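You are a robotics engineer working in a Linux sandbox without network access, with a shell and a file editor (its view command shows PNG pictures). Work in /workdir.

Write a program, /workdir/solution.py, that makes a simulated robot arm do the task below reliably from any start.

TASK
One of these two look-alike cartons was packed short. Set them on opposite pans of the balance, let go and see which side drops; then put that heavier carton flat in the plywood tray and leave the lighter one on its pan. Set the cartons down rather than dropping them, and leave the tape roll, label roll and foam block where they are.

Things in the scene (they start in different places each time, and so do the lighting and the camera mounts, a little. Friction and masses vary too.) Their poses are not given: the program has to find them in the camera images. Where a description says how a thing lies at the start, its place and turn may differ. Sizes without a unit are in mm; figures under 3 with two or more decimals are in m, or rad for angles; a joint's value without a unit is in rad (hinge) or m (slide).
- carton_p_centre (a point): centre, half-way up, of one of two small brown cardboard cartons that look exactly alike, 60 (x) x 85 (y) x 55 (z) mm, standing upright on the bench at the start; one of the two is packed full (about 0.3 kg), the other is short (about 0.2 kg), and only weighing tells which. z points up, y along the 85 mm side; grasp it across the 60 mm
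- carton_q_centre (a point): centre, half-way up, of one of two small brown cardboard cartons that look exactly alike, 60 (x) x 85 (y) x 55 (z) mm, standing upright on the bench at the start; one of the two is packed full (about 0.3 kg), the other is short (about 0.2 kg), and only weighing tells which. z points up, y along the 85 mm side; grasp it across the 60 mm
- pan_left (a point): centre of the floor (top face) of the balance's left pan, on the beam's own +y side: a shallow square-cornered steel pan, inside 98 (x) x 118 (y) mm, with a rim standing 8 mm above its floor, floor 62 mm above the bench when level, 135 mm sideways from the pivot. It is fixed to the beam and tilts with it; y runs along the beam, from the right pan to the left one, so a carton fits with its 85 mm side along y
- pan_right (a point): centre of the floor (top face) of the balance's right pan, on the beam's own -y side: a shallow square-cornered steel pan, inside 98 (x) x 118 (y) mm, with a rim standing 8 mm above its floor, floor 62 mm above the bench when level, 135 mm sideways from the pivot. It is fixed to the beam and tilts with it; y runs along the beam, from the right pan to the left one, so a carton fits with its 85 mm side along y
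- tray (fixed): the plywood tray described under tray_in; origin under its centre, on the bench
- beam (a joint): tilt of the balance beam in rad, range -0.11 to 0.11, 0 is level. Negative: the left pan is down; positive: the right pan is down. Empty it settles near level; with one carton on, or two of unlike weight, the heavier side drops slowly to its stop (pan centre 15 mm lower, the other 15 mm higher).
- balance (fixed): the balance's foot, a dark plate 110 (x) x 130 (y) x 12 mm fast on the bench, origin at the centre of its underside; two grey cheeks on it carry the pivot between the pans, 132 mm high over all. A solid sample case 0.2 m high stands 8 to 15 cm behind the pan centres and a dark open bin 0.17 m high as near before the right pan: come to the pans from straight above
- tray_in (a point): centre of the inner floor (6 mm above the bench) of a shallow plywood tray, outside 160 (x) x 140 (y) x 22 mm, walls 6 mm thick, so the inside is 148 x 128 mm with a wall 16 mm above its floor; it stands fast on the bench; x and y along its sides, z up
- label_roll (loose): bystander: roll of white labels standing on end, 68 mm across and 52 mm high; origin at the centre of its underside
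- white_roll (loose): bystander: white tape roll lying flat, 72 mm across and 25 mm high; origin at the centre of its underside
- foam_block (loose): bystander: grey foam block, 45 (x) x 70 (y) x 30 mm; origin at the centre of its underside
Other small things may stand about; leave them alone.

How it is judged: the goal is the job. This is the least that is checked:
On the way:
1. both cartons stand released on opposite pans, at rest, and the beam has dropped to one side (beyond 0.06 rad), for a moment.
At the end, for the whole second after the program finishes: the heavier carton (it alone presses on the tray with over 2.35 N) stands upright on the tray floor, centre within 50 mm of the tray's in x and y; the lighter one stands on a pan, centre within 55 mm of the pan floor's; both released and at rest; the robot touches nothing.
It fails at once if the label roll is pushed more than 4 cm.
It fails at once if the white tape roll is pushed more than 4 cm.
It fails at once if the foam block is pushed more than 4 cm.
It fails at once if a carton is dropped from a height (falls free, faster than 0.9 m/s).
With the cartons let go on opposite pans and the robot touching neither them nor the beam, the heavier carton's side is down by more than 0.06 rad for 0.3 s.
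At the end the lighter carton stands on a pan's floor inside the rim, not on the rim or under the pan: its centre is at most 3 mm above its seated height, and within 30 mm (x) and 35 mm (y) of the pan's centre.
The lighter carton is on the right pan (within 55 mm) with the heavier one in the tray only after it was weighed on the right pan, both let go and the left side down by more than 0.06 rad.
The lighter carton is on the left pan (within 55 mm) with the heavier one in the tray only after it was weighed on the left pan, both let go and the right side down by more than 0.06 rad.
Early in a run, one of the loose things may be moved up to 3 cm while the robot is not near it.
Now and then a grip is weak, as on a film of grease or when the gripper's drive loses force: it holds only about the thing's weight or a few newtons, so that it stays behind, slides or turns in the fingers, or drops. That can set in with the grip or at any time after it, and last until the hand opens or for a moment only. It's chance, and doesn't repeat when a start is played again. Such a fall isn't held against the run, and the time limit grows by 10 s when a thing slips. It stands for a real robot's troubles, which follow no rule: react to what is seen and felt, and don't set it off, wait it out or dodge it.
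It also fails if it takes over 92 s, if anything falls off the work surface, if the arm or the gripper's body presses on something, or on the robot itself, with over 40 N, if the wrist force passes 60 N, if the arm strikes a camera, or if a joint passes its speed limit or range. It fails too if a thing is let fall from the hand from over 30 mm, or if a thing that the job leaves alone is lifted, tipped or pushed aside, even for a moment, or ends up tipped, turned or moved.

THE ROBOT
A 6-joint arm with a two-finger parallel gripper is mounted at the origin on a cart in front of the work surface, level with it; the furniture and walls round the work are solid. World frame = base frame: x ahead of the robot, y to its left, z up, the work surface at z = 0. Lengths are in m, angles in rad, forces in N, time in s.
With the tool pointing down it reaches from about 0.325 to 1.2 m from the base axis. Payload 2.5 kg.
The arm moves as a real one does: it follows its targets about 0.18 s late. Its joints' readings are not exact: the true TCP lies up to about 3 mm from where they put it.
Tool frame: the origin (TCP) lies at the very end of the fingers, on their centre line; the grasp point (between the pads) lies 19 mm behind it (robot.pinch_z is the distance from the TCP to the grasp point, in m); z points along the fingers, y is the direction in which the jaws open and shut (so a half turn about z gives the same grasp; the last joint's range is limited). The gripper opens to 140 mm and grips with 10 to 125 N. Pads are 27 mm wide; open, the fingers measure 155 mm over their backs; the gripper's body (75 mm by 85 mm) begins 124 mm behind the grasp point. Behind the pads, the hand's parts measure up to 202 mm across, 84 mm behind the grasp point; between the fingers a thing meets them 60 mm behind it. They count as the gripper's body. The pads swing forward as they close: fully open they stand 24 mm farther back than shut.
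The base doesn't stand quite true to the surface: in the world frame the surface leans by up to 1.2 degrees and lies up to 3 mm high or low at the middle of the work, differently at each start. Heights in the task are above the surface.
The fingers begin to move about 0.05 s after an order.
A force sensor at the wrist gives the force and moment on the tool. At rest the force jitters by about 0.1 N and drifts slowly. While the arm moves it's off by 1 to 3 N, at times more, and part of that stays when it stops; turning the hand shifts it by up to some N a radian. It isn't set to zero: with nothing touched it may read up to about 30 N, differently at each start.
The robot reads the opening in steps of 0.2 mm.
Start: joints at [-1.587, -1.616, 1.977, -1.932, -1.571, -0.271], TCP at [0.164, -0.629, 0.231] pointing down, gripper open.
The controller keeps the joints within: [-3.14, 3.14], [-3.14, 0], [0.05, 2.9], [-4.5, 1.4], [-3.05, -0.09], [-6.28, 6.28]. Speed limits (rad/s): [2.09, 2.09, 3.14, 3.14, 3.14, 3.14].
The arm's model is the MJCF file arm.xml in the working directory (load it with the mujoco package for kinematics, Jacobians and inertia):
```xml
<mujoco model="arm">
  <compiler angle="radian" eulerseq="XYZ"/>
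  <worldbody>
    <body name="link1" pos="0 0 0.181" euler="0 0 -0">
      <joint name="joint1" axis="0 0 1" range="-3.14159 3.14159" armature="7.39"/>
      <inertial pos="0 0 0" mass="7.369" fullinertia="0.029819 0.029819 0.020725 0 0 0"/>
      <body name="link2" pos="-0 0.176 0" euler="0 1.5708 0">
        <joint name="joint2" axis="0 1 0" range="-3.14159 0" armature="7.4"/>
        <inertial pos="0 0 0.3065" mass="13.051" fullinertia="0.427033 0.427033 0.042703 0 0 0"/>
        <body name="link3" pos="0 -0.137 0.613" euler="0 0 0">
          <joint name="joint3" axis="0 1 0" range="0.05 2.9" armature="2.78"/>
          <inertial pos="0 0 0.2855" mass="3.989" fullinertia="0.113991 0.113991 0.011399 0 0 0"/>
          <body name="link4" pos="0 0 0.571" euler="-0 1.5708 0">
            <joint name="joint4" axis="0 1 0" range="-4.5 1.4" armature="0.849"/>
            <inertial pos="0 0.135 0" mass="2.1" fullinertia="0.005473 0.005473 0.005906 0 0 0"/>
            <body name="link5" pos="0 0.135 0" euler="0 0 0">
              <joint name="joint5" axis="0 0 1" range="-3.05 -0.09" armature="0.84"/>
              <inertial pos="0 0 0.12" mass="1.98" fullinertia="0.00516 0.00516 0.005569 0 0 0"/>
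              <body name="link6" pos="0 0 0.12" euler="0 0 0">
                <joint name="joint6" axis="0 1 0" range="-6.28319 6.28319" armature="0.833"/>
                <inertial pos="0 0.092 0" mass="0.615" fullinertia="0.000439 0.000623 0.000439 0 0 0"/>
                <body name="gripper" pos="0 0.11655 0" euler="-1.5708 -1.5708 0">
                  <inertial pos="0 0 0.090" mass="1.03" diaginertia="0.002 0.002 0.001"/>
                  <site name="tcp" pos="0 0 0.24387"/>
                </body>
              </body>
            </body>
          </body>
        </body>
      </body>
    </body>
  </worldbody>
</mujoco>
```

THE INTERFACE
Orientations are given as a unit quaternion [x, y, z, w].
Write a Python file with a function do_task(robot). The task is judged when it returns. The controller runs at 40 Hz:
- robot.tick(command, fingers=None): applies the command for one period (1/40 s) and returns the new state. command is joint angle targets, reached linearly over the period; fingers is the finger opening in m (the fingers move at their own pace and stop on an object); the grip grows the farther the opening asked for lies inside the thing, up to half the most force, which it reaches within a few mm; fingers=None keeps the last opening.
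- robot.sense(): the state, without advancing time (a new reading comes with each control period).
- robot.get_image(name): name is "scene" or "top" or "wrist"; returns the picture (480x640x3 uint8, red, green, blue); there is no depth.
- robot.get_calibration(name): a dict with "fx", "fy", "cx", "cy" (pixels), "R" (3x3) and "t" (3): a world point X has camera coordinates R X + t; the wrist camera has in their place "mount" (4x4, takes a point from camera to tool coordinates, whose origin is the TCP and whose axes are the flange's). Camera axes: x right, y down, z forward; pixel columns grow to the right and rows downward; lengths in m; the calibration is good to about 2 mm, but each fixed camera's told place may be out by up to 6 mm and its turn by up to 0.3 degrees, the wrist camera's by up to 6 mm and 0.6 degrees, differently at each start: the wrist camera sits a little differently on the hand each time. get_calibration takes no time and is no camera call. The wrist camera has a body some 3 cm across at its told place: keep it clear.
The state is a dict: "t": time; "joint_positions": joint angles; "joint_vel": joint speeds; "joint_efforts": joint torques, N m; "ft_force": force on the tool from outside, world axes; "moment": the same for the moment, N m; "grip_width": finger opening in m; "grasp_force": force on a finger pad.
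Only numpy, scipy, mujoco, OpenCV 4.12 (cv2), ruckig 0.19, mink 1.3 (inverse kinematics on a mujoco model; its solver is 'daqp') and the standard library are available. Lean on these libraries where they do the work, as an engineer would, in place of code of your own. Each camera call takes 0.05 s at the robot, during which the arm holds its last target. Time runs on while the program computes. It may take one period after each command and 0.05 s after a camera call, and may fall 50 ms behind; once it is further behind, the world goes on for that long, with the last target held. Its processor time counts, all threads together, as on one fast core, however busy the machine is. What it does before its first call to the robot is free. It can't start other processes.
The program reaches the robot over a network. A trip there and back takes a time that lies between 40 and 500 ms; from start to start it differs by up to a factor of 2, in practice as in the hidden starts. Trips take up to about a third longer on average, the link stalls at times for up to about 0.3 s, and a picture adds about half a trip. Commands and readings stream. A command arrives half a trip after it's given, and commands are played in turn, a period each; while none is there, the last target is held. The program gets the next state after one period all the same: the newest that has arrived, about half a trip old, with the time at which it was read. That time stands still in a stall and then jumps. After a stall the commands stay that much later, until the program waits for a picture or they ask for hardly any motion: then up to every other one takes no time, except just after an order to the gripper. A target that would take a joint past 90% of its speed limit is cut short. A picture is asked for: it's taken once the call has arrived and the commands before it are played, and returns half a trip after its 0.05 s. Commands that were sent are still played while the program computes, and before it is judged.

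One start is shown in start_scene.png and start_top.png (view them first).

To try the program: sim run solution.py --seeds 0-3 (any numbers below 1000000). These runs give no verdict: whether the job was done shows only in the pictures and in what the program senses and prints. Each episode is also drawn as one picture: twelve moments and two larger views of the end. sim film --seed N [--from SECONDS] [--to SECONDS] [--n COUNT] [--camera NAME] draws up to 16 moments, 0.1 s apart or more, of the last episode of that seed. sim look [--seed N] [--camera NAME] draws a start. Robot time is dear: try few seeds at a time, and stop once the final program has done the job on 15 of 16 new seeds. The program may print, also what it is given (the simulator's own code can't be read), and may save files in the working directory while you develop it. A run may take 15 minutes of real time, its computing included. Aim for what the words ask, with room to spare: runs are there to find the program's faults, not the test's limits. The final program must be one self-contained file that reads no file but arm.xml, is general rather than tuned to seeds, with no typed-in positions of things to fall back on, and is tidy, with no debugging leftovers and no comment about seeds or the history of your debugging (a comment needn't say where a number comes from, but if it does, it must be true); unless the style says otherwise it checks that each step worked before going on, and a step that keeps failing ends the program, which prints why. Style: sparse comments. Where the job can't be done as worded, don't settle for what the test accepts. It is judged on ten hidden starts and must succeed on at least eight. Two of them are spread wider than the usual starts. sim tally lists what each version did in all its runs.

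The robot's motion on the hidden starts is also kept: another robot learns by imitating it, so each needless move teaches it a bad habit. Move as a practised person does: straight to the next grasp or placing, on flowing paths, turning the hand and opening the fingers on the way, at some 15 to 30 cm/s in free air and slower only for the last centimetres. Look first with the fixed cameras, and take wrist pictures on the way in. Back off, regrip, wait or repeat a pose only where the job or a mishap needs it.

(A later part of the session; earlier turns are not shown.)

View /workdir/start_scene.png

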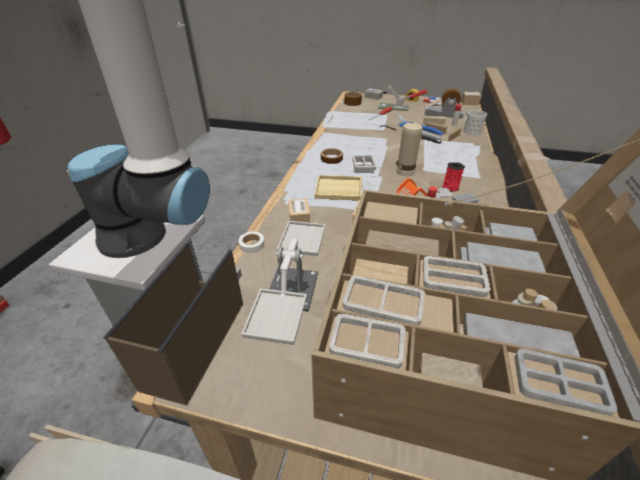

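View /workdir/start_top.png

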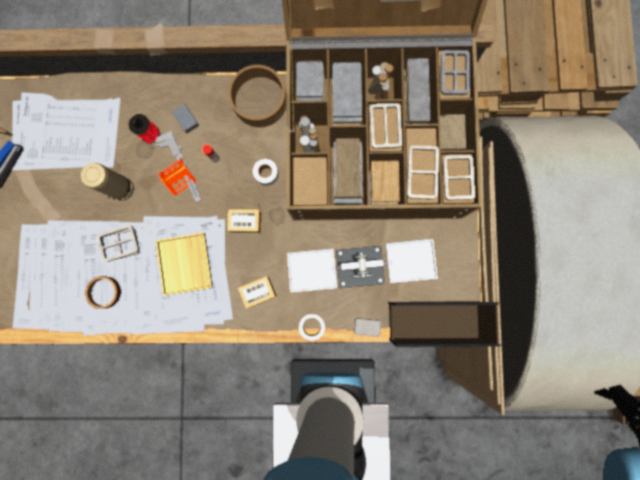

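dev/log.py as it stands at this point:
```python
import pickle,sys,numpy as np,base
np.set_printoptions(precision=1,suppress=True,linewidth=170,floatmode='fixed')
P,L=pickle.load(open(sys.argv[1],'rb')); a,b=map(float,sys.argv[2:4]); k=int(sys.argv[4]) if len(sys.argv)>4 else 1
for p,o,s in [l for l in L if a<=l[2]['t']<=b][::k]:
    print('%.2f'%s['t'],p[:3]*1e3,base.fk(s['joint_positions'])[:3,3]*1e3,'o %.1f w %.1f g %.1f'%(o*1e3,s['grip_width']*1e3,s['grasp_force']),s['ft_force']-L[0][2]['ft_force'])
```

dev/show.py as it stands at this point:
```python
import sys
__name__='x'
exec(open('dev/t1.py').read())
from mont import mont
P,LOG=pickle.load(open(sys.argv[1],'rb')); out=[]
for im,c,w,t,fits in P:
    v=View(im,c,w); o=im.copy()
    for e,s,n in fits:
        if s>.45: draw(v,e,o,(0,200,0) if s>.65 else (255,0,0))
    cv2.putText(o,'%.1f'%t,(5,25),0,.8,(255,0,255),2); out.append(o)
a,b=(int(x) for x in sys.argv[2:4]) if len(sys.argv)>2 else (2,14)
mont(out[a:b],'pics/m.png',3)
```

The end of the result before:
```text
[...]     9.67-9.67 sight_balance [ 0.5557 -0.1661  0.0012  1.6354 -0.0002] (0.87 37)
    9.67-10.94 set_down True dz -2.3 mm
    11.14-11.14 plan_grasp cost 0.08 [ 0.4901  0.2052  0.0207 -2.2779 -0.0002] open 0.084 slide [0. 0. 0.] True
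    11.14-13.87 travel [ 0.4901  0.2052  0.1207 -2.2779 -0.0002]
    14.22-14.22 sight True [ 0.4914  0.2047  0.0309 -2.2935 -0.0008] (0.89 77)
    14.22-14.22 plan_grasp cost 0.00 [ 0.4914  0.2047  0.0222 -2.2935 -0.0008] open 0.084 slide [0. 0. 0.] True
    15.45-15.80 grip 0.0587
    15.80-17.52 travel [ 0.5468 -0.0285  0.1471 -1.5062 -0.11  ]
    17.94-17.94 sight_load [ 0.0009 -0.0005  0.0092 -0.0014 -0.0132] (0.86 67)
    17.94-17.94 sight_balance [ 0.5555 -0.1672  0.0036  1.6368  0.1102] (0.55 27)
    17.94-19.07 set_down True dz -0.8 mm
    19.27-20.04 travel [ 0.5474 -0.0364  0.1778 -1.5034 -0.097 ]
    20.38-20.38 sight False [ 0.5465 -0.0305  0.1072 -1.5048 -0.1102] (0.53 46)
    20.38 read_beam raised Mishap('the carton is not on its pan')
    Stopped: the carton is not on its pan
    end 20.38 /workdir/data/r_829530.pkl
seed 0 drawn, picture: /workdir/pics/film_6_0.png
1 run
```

```bash
cd /workdir; python dev/log.py data/r_829530.pkl 6.2 6.7; echo; python dev/log.py data/r_829530.pkl 10.2 11.4;echo; python dev/log.py data/r_829530.pkl 18.4 19.5; sed -i 's/if s>.45/if s>.3/' dev/show.py; python dev/show.py data/r_829530.pkl 1 7
```

View /workdir/pics/m.png

```text
6.21 [590.5 157.0  22.5] [590.4 156.9  23.2] o 60.4 w 72.3 g 0.0 [ 0.8 -0.3 -0.7]
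6.23 [590.5 157.0  22.5] [590.4 156.9  22.9] o 59.2 w 67.2 g 0.0 [ 0.7 -0.4 -0.6]
6.26 [590.5 157.0  22.5] [590.4 157.0  22.8] o 58.0 w 63.7 g 0.0 [ 0.7 -0.3 -0.5]
6.28 [590.5 157.0  22.5] [590.4 157.0  22.7] o 56.8 w 62.2 g 0.0 [ 0.7 -0.2 -0.5]
6.31 [590.5 157.0  22.5] [590.4 157.0  22.6] o 55.6 w 61.0 g 0.1 [ 0.5 -0.3 -0.3]
6.33 [590.5 157.0  22.5] [590.4 157.0  22.6] o 54.4 w 59.7 g 7.5 [-2.3 -0.1  9.7]
6.36 [590.5 157.0  22.5] [590.6 157.0  22.7] o 53.2 w 59.1 g 27.3 [-0.5 -0.3  6.1]
6.38 [590.5 157.0  22.5] [590.7 157.0  22.8] o 52.0 w 58.7 g 45.5 [ 0.5 -0.5  4.8]
6.41 [590.5 157.0  22.5] [590.8 156.9  22.9] o 52.0 w 58.1 g 62.4 [ 1.7 -0.6  4.4]
6.43 [590.5 157.0  22.6] [590.9 157.0  23.0] o 52.0 w 58.1 g 62.5 [-1.2 -0.3  7.4]
6.46 [590.5 157.0  23.0] [590.9 157.0  23.0] o 52.0 w 58.1 g 62.5 [-1.1 -0.3  8.3]
6.48 [590.5 157.0  23.6] [590.9 157.0  23.0] o 52.0 w 58.1 g 62.5 [-1.1 -0.3  8.2]
6.51 [590.5 157.0  24.6] [590.9 157.0  23.0] o 52.0 w 58.1 g 62.5 [-1.1 -0.3  7.9]
6.53 [590.5 157.0  26.1] [590.9 156.9  23.0] o 52.0 w 58.1 g 62.5 [-0.3 -0.3  6.6]
6.56 [590.5 157.0  28.1] [590.9 157.0  23.0] o 52.0 w 58.1 g 62.2 [ 1.3 -0.2  3.0]
6.58 [590.5 157.0  30.7] [590.8 157.0  23.0] o 52.0 w 58.1 g 62.5 [ 1.6 -0.3 -0.2]
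6.61 [590.5 157.0  33.9] [590.6 157.0  23.1] o 52.0 w 58.1 g 62.7 [ 0.8 -0.2 -2.5]
6.63 [590.5 157.0  37.6] [590.4 157.0  23.3] o 52.0 w 58.1 g 62.8 [ 0.6 -0.2 -2.7]
6.66 [590.5 157.0  41.9] [590.3 157.0  23.8] o 52.0 w 58.1 g 62.8 [ 1.0 -0.0 -2.8]
6.68 [590.5 157.0  46.8] [590.2 157.0  24.5] o 52.0 w 58.1 g 62.8 [ 1.1 -0.1 -2.8]

10.22 [ 564.7 -300.6   88.3] [ 564.5 -299.8  103.1] o 52.0 w 58.1 g 62.8 [-0.2 -0.0 -2.8]
10.24 [ 564.7 -300.6   87.8] [ 564.5 -299.9  100.8] o 52.0 w 58.1 g 62.8 [-0.2  0.5 -2.4]
10.27 [ 564.7 -300.6   87.3] [ 564.5 -300.0   98.6] o 52.0 w 58.1 g 62.8 [-0.0 -0.4 -2.9]
10.29 [ 564.7 -300.6   86.8] [ 564.5 -300.1   96.8] o 52.0 w 58.1 g 62.8 [ 0.5 -0.3 -2.5]
10.32 [ 564.7 -300.6   86.3] [ 564.5 -300.1   95.1] o 52.0 w 58.1 g 62.8 [ 0.4 -0.5 -2.4]
10.34 [ 564.7 -300.6   85.8] [ 564.5 -300.2   93.7] o 52.0 w 58.1 g 62.8 [ 0.3 -0.3 -2.6]
10.37 [ 564.7 -300.6   85.3] [ 564.5 -300.2   92.5] o 52.0 w 58.1 g 62.8 [ 0.3 -0.4 -2.4]
10.39 [ 564.7 -300.6   84.8] [ 564.5 -300.3   91.4] o 52.0 w 58.1 g 62.8 [ 0.3  0.2 -2.5]
10.42 [ 564.7 -300.6   84.3] [ 564.5 -300.3   90.4] o 52.0 w 58.1 g 62.8 [ 0.3  0.2 -2.0]
10.44 [ 564.7 -300.6   83.8] [ 564.6 -300.3   89.6] o 52.0 w 58.1 g 62.8 [ 0.3  0.5 -2.1]
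10.47 [ 564.7 -300.6   83.3] [ 564.6 -300.4   88.8] o 52.0 w 58.1 g 62.8 [ 0.7  0.4 -2.2]
10.49 [ 564.7 -300.6   82.8] [ 564.6 -300.4   88.0] o 52.0 w 58.1 g 62.8 [ 0.5 -0.0 -2.2]
10.52 [ 564.7 -300.6   82.3] [ 564.6 -300.4   87.4] o 52.0 w 58.1 g 62.8 [ 0.4  0.1 -2.1]
10.54 [ 564.7 -300.6   81.8] [ 564.6 -300.4   86.7] o 52.0 w 58.1 g 62.8 [ 0.5 -0.0 -1.9]
10.57 [ 564.7 -300.6   81.3] [ 564.6 -300.4   86.1] o 52.0 w 58.1 g 62.8 [ 0.3 -0.1 -1.9]
10.59 [ 564.7 -300.6   80.8] [ 564.6 -300.5   85.5] o 52.0 w 58.1 g 62.8 [ 0.4  0.1 -1.7]
10.62 [ 564.7 -300.6   80.3] [ 564.6 -300.5   85.0] o 52.0 w 58.1 g 62.8 [ 0.5 -0.2 -1.8]
10.64 [ 564.7 -300.6   79.8] [ 564.6 -300.5   84.5] o 52.0 w 58.1 g 62.7 [ 0.6 -0.5 -1.9]
10.67 [ 564.7 -300.6   79.3] [ 564.6 -300.5   83.9] o 52.0 w 58.1 g 62.8 [ 0.8 -0.3 -1.5]
10.69 [ 564.7 -300.6   78.8] [ 564.6 -300.5   83.4] o 52.0 w 58.1 g 62.8 [ 0.8 -0.1 -1.6]
10.72 [ 564.7 -300.6   78.3] [ 564.6 -300.5   82.9] o 52.0 w 58.1 g 62.8 [ 0.5 -0.2 -1.3]
10.74 [ 564.7 -300.6   77.8] [ 564.6 -300.5   82.4] o 52.0 w 58.1 g 62.7 [ 0.5 -0.2 -1.6]
10.77 [ 564.7 -300.6   77.3] [ 564.6 -300.5   81.9] o 52.0 w 58.1 g 62.8 [ 0.1 -0.1 -1.6]
10.79 [ 564.7 -300.6   76.8] [ 564.6 -300.5   81.4] o 52.0 w 58.1 g 62.7 [-0.1 -0.3 -1.6]
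10.82 [ 564.7 -300.6   76.3] [ 564.6 -300.5   80.8] o 52.0 w 58.1 g 62.8 [ 0.2 -0.3 -1.7]
10.84 [ 564.7 -300.6   75.8] [ 564.6 -300.5   80.3] o 52.0 w 58.1 g 62.8 [ 0.3 -0.1 -1.8]
10.87 [ 564.7 -300.6   75.3] [ 564.6 -300.5   79.8] o 52.0 w 58.1 g 62.8 [ 0.1 -0.1 -1.6]
10.89 [ 564.7 -300.6   74.8] [ 564.6 -300.5   79.3] o 52.0 w 58.1 g 62.8 [ 0.4 -0.1 -1.6]
10.92 [ 564.7 -300.6   74.3] [ 564.6 -300.5   78.8] o 52.0 w 58.1 g 62.9 [ 0.2 -0.4  0.1]
10.94 [ 564.7 -300.6   78.8] [ 564.7 -300.5   78.4] o 52.0 w 58.1 g 62.8 [ 0.5 -0.1 -1.8]
10.97 [ 564.7 -300.6   78.8] [ 564.7 -300.5   77.9] o 80.0 w 58.1 g 62.8 [ 0.5  0.3 -1.6]
10.99 [ 564.7 -300.6   78.8] [ 564.7 -300.5   77.4] o 80.0 w 58.1 g 62.8 [ 0.5  0.1 -1.8]
11.02 [ 564.7 -300.6   78.8] [ 564.6 -300.5   76.9] o 80.0 w 58.1 g 62.8 [ 0.7 -0.2 -2.7]
11.04 [ 564.7 -300.6   78.8] [ 564.6 -300.4   76.7] o 80.0 w 58.1 g 62.8 [ 0.4 -0.0 -2.8]
11.07 [ 564.7 -300.6   78.8] [ 564.5 -300.4   76.8] o 80.0 w 60.4 g 0.7 [ 1.0  0.5 -1.3]
11.09 [ 564.7 -300.6   78.8] [ 564.6 -300.4   77.0] o 80.0 w 65.9 g 0.0 [ 0.4 -0.2 -0.3]
11.12 [ 564.7 -300.6   78.8] [ 564.6 -300.5   77.3] o 80.0 w 72.1 g 0.0 [ 0.1 -0.3 -0.3]
11.14 [ 564.7 -300.6   78.8] [ 564.7 -300.5   77.5] o 80.0 w 77.9 g 0.0 [ 0.0 -0.2  0.1]
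11.17 [ 564.7 -300.6   78.8] [ 564.7 -300.6   77.8] o 80.0 w 79.7 g 0.0 [ 0.0 -0.1 -0.3]
11.19 [ 564.7 -300.6   79.0] [ 564.7 -300.6   78.0] o 80.0 w 79.9 g 0.0 [ 0.1 -0.0 -0.4]
11.22 [ 564.7 -300.6   79.3] [ 564.8 -300.6   78.2] o 80.0 w 79.9 g 0.0 [ 0.1 -0.0 -0.6]
11.24 [ 564.7 -300.6   79.9] [ 564.8 -300.6   78.3] o 80.0 w 79.9 g 0.0 [ 0.2 -0.1 -0.5]
11.27 [ 564.7 -300.6   80.9] [ 564.8 -300.6   78.4] o 80.0 w 79.9 g 0.0 [ 0.1 -0.2 -0.3]
11.29 [ 564.7 -300.6   82.4] [ 564.8 -300.6   78.5] o 80.0 w 79.9 g 0.0 [ 0.0 -0.3 -0.5]
11.32 [ 564.7 -300.6   84.4] [ 564.8 -300.6   78.6] o 80.0 w 79.9 g 0.0 [ 0.0 -0.3 -0.6]
11.34 [ 564.7 -300.6   87.0] [ 564.7 -300.6   78.8] o 80.0 w 79.9 g 0.0 [ 0.0 -0.1 -0.8]
11.37 [ 564.7 -300.6   90.2] [ 564.7 -300.6   79.0] o 80.0 w 79.9 g 0.0 [-0.0 -0.2 -0.8]
11.39 [ 564.7 -300.6   93.9] [ 564.7 -300.6   79.4] o 80.0 w 79.9 g 0.0 [ 0.1 -0.2 -0.9]

18.42 [546.9 -28.7 106.1] [546.8 -28.6 124.5] o 52.0 w 58.1 g 62.9 [-0.1  0.1 -2.9]
18.44 [546.9 -28.7 105.6] [546.8 -28.6 121.7] o 52.0 w 58.1 g 62.9 [-0.1  0.3 -3.2]
18.47 [546.9 -28.7 105.1] [546.8 -28.6 119.2] o 52.0 w 58.1 g 62.9 [ 0.7  0.0 -3.8]
18.49 [546.9 -28.7 104.6] [546.7 -28.6 116.9] o 52.0 w 58.1 g 62.9 [ 0.4  0.1 -3.7]
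18.52 [546.9 -28.7 104.1] [546.6 -28.6 114.9] o 52.0 w 58.1 g 62.9 [ 0.0 -0.1 -3.6]
18.54 [546.9 -28.7 103.6] [546.6 -28.6 113.2] o 52.0 w 58.1 g 62.9 [ 0.1  0.2 -3.0]
18.57 [546.9 -28.7 103.1] [546.5 -28.5 111.7] o 52.0 w 58.1 g 62.9 [ 0.2  0.3 -3.2]
18.59 [546.9 -28.7 102.6] [546.5 -28.5 110.3] o 52.0 w 58.1 g 62.9 [ 0.1  0.2 -3.1]
18.62 [546.9 -28.7 102.1] [546.5 -28.5 109.1] o 52.0 w 58.1 g 62.9 [ 0.1  0.4 -3.5]
18.64 [546.9 -28.7 101.6] [546.5 -28.6 108.1] o 52.0 w 58.1 g 62.9 [ 0.1  0.4 -3.4]
18.67 [546.9 -28.7 101.1] [546.5 -28.6 107.2] o 52.0 w 58.1 g 62.9 [ 0.2  0.1 -3.5]
18.69 [546.9 -28.7 100.6] [546.6 -28.6 106.4] o 52.0 w 58.1 g 62.9 [ 0.2  0.2 -3.3]
18.72 [546.9 -28.7 100.1] [546.6 -28.6 105.6] o 52.0 w 58.1 g 62.9 [ 0.2  0.0 -3.1]
18.74 [546.9 -28.7  99.6] [546.6 -28.6 104.9] o 52.0 w 58.1 g 62.9 [ 0.1 -0.1 -2.9]
18.77 [546.9 -28.7  99.1] [546.6 -28.6 104.2] o 52.0 w 58.1 g 62.9 [ 0.2  0.0 -3.1]
18.79 [546.9 -28.7  98.6] [546.6 -28.6 103.6] o 52.0 w 58.1 g 62.9 [ 0.4  0.2 -2.9]
18.82 [546.9 -28.7  98.1] [546.6 -28.6 103.0] o 52.0 w 58.1 g 62.9 [ 0.2  0.5 -3.0]
18.84 [546.9 -28.7  97.6] [546.6 -28.6 102.4] o 52.0 w 58.1 g 62.9 [ 0.1  0.3 -3.2]
18.87 [546.9 -28.7  97.1] [546.6 -28.6 101.8] o 52.0 w 58.1 g 62.9 [ 0.4  0.1 -3.1]
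18.89 [546.9 -28.7  96.6] [546.6 -28.6 101.3] o 52.0 w 58.1 g 62.9 [ 0.8 -0.2 -2.9]
18.92 [546.9 -28.7  96.1] [546.6 -28.6 100.8] o 52.0 w 58.1 g 62.9 [ 0.8 -0.2 -2.9]
18.94 [546.9 -28.7  95.6] [546.6 -28.6 100.2] o 52.0 w 58.1 g 62.9 [ 0.8 -0.2 -2.9]
18.97 [546.9 -28.7  95.1] [546.6 -28.6  99.7] o 52.0 w 58.1 g 62.9 [ 0.6 -0.2 -3.1]
18.99 [546.9 -28.7  94.6] [546.6 -28.6  99.2] o 52.0 w 58.1 g 62.9 [ 0.5 -0.4 -3.1]
19.02 [546.9 -28.7  94.1] [546.6 -28.6  98.7] o 52.0 w 58.1 g 62.9 [ 0.5 -0.5 -3.1]
19.04 [546.9 -28.7  93.6] [546.6 -28.6  98.2] o 52.0 w 58.1 g 63.1 [ 0.2 -0.9 -1.5]
19.07 [546.9 -28.7  98.2] [546.7 -28.6  97.7] o 52.0 w 58.1 g 63.1 [ 0.2 -0.9 -1.6]
19.09 [546.9 -28.7  98.2] [546.7 -28.7  97.2] o 80.0 w 58.1 g 63.1 [ 0.5 -1.0 -1.6]
19.12 [546.9 -28.7  98.2] [546.7 -28.7  96.7] o 80.0 w 58.1 g 63.1 [ 0.2 -0.7 -0.6]
19.14 [546.9 -28.7  98.2] [546.7 -28.7  96.3] o 80.0 w 58.1 g 63.1 [ 0.8 -1.2 -1.5]
19.17 [546.9 -28.7  98.2] [546.7 -28.7  96.2] o 80.0 w 58.1 g 63.1 [ 0.9 -0.7 -1.5]
19.19 [546.9 -28.7  98.2] [546.7 -28.7  96.2] o 80.0 w 60.4 g 0.6 [-0.9 -0.1 -1.3]
19.22 [546.9 -28.7  98.2] [546.7 -28.6  96.4] o 80.0 w 65.9 g 0.0 [0.4 0.2 0.4]
19.24 [546.9 -28.7  98.2] [546.7 -28.6  96.6] o 80.0 w 72.1 g 0.0 [0.3 0.2 0.3]
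19.27 [546.9 -28.7  98.2] [546.8 -28.7  96.9] o 80.0 w 77.9 g 0.0 [0.4 0.0 0.3]
19.29 [546.9 -28.7  98.2] [546.8 -28.7  97.1] o 80.0 w 79.7 g 0.0 [ 0.4 -0.0  0.1]
19.32 [546.9 -28.7  98.3] [546.8 -28.7  97.3] o 80.0 w 79.9 g 0.0 [ 0.4 -0.1  0.0]
19.34 [546.9 -28.7  98.6] [546.9 -28.7  97.5] o 80.0 w 79.9 g 0.0 [ 0.3 -0.1 -0.2]
19.37 [546.9 -28.7  99.2] [546.9 -28.7  97.6] o 80.0 w 79.9 g 0.0 [ 0.3 -0.2 -0.1]
19.39 [546.9 -28.7 100.2] [546.9 -28.7  97.8] o 80.0 w 79.9 g 0.0 [ 0.3 -0.0 -0.1]
19.42 [546.9 -28.7 101.7] [546.9 -28.7  97.9] o 80.0 w 79.9 g 0.0 [ 0.4 -0.1 -0.1]
19.44 [546.9 -28.7 103.8] [546.9 -28.7  98.0] o 80.0 w 79.9 g 0.0 [ 0.3  0.0 -0.2]
19.47 [546.9 -28.7 106.4] [546.8 -28.7  98.1] o 80.0 w 79.9 g 0.0 [ 0.2 -0.1 -0.3]
19.49 [546.9 -28.7 109.5] [546.8 -28.7  98.4] o 80.0 w 79.9 g 0.0 [ 0.6 -0.1 -0.4]
```

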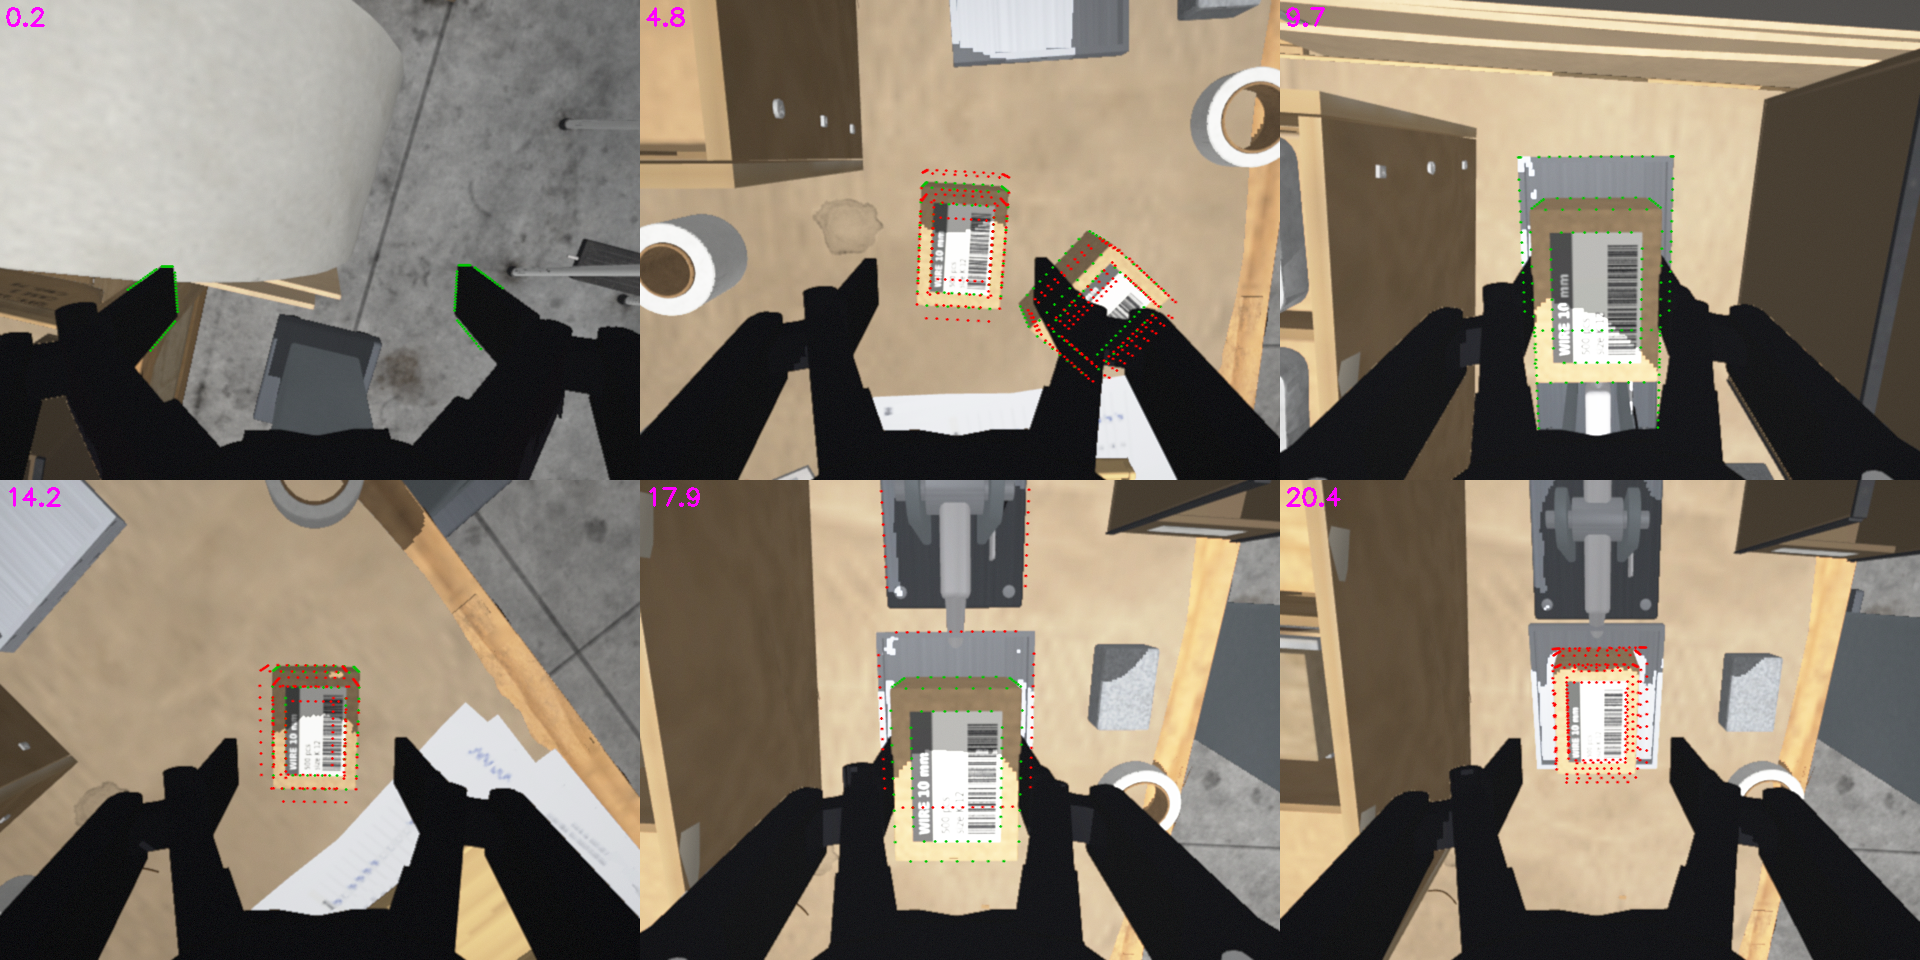

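```bash
cd /workdir; cat > dev/t4.py <<'E'
__name__='x'
exec(open('dev/t1.py').read())
np.set_printoptions(precision=4,suppress=True,linewidth=150)
P,LOG=pickle.load(open('data/r_829530.pkl','rb'))
im,c,w,t,fits=P[6]; v=View(im,c,w); v.blocked=cv2.morphologyEx(np.uint8(im.max(2)<42),cv2.MORPH_OPEN,np.ones((9,9),np.uint8))
print([f[1:] for f in fits])
T0=frame(0.5465,-0.0305,0.1072,-1.5048,-0.1102)
for z in span(.03,.01):
  for sg in (.005,.02):
    f=v.locate(CARTON_EDGES,[frame(z=z)@T0],disc(.02,.004),(.01,.01,sg,.1,.1,.04),keep=1); print(z,pose_of(f.x),f[1:])
E
python dev/t4.py
```

```text
[(np.float64(0.5339680957794143), np.float64(46.455224332809046)), (np.float64(0.5195542382562379), np.float64(45.2012187282927)), (np.float64(0.42591965278728317), np.float64(37.055009792493635))]
-0.03 [ 0.5471 -0.0292  0.0778 -1.4966 -0.1046] (np.float64(0.5354560446293491), np.float64(46.58467588275337))
-0.03 [ 0.547  -0.0293  0.0788 -1.4956 -0.1054] (np.float64(0.5382278688567979), np.float64(46.825824590541416))
-0.02 [ 0.547  -0.0392  0.086  -1.5014 -0.0251] (np.float64(0.6116945366831013), np.float64(53.21742469142981))
-0.02 [ 0.5471 -0.039   0.0855 -1.5022 -0.023 ] (np.float64(0.619837206171999), np.float64(53.92583693696391))
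-0.01 [ 0.547  -0.0404  0.0903 -1.497  -0.0529] (np.float64(0.5219671104188017), np.float64(45.41113860643575))
-0.01 [ 0.5472 -0.0393  0.0862 -1.5008 -0.0286] (np.float64(0.6053686382732089), np.float64(52.66707152976917))
0.0 [ 0.5456 -0.0431  0.1028 -1.4967 -0.0857] (np.float64(0.472941065771511), np.float64(41.14587272212146))
0.0 [ 0.5472 -0.0393  0.0865 -1.4995 -0.0297] (np.float64(0.6027016829352901), np.float64(52.43504641537024))
0.01 [ 0.5524 -0.0484  0.1143 -1.5188 -0.046 ] (np.float64(0.2511984817512819), np.float64(21.854267912361525))
0.01 [ 0.5509 -0.0444  0.1069 -1.5384 -0.1356] (np.float64(0.29657960709874903), np.float64(20.167413282714936))
0.02 [ 0.5514 -0.0459  0.1275 -1.5195 -0.082 ] (np.float64(0.36191618105687207), np.float64(31.486707751947872))
0.02 [ 0.5514 -0.0459  0.1277 -1.5198 -0.0834] (np.float64(0.3603923468548805), np.float64(31.3541341763746))
0.03 [ 0.5542 -0.0473  0.1369 -1.4978 -0.0927] (np.float64(0.3139644645647995), np.float64(27.314908417137556))
0.03 [ 0.5541 -0.0473  0.1373 -1.494  -0.0912] (np.float64(0.3138947292192642), np.float64(27.308841442075988))
```

```bash
cd /workdir; cat >> dev/t4.py <<'E'
O=[]
for z in (-.03,-.02):
    f=v.locate(CARTON_EDGES,[frame(z=z)@T0],disc(.02,.004),(.01,.01,.02,.1,.1,.04),keep=1)
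    o=cv2.resize(im,None,fx=5,fy=5,interpolation=cv2.INTER_CUBIC); draw(v,moved(CARTON_EDGES,f.x),o,(255,0,0),5); O.append(o[700:1600,1200:2000])
cv2.imwrite('pics/m.png',np.hstack(O)[...,::-1])
E
python dev/t4.py >/dev/null
```

View /workdir/pics/m.png

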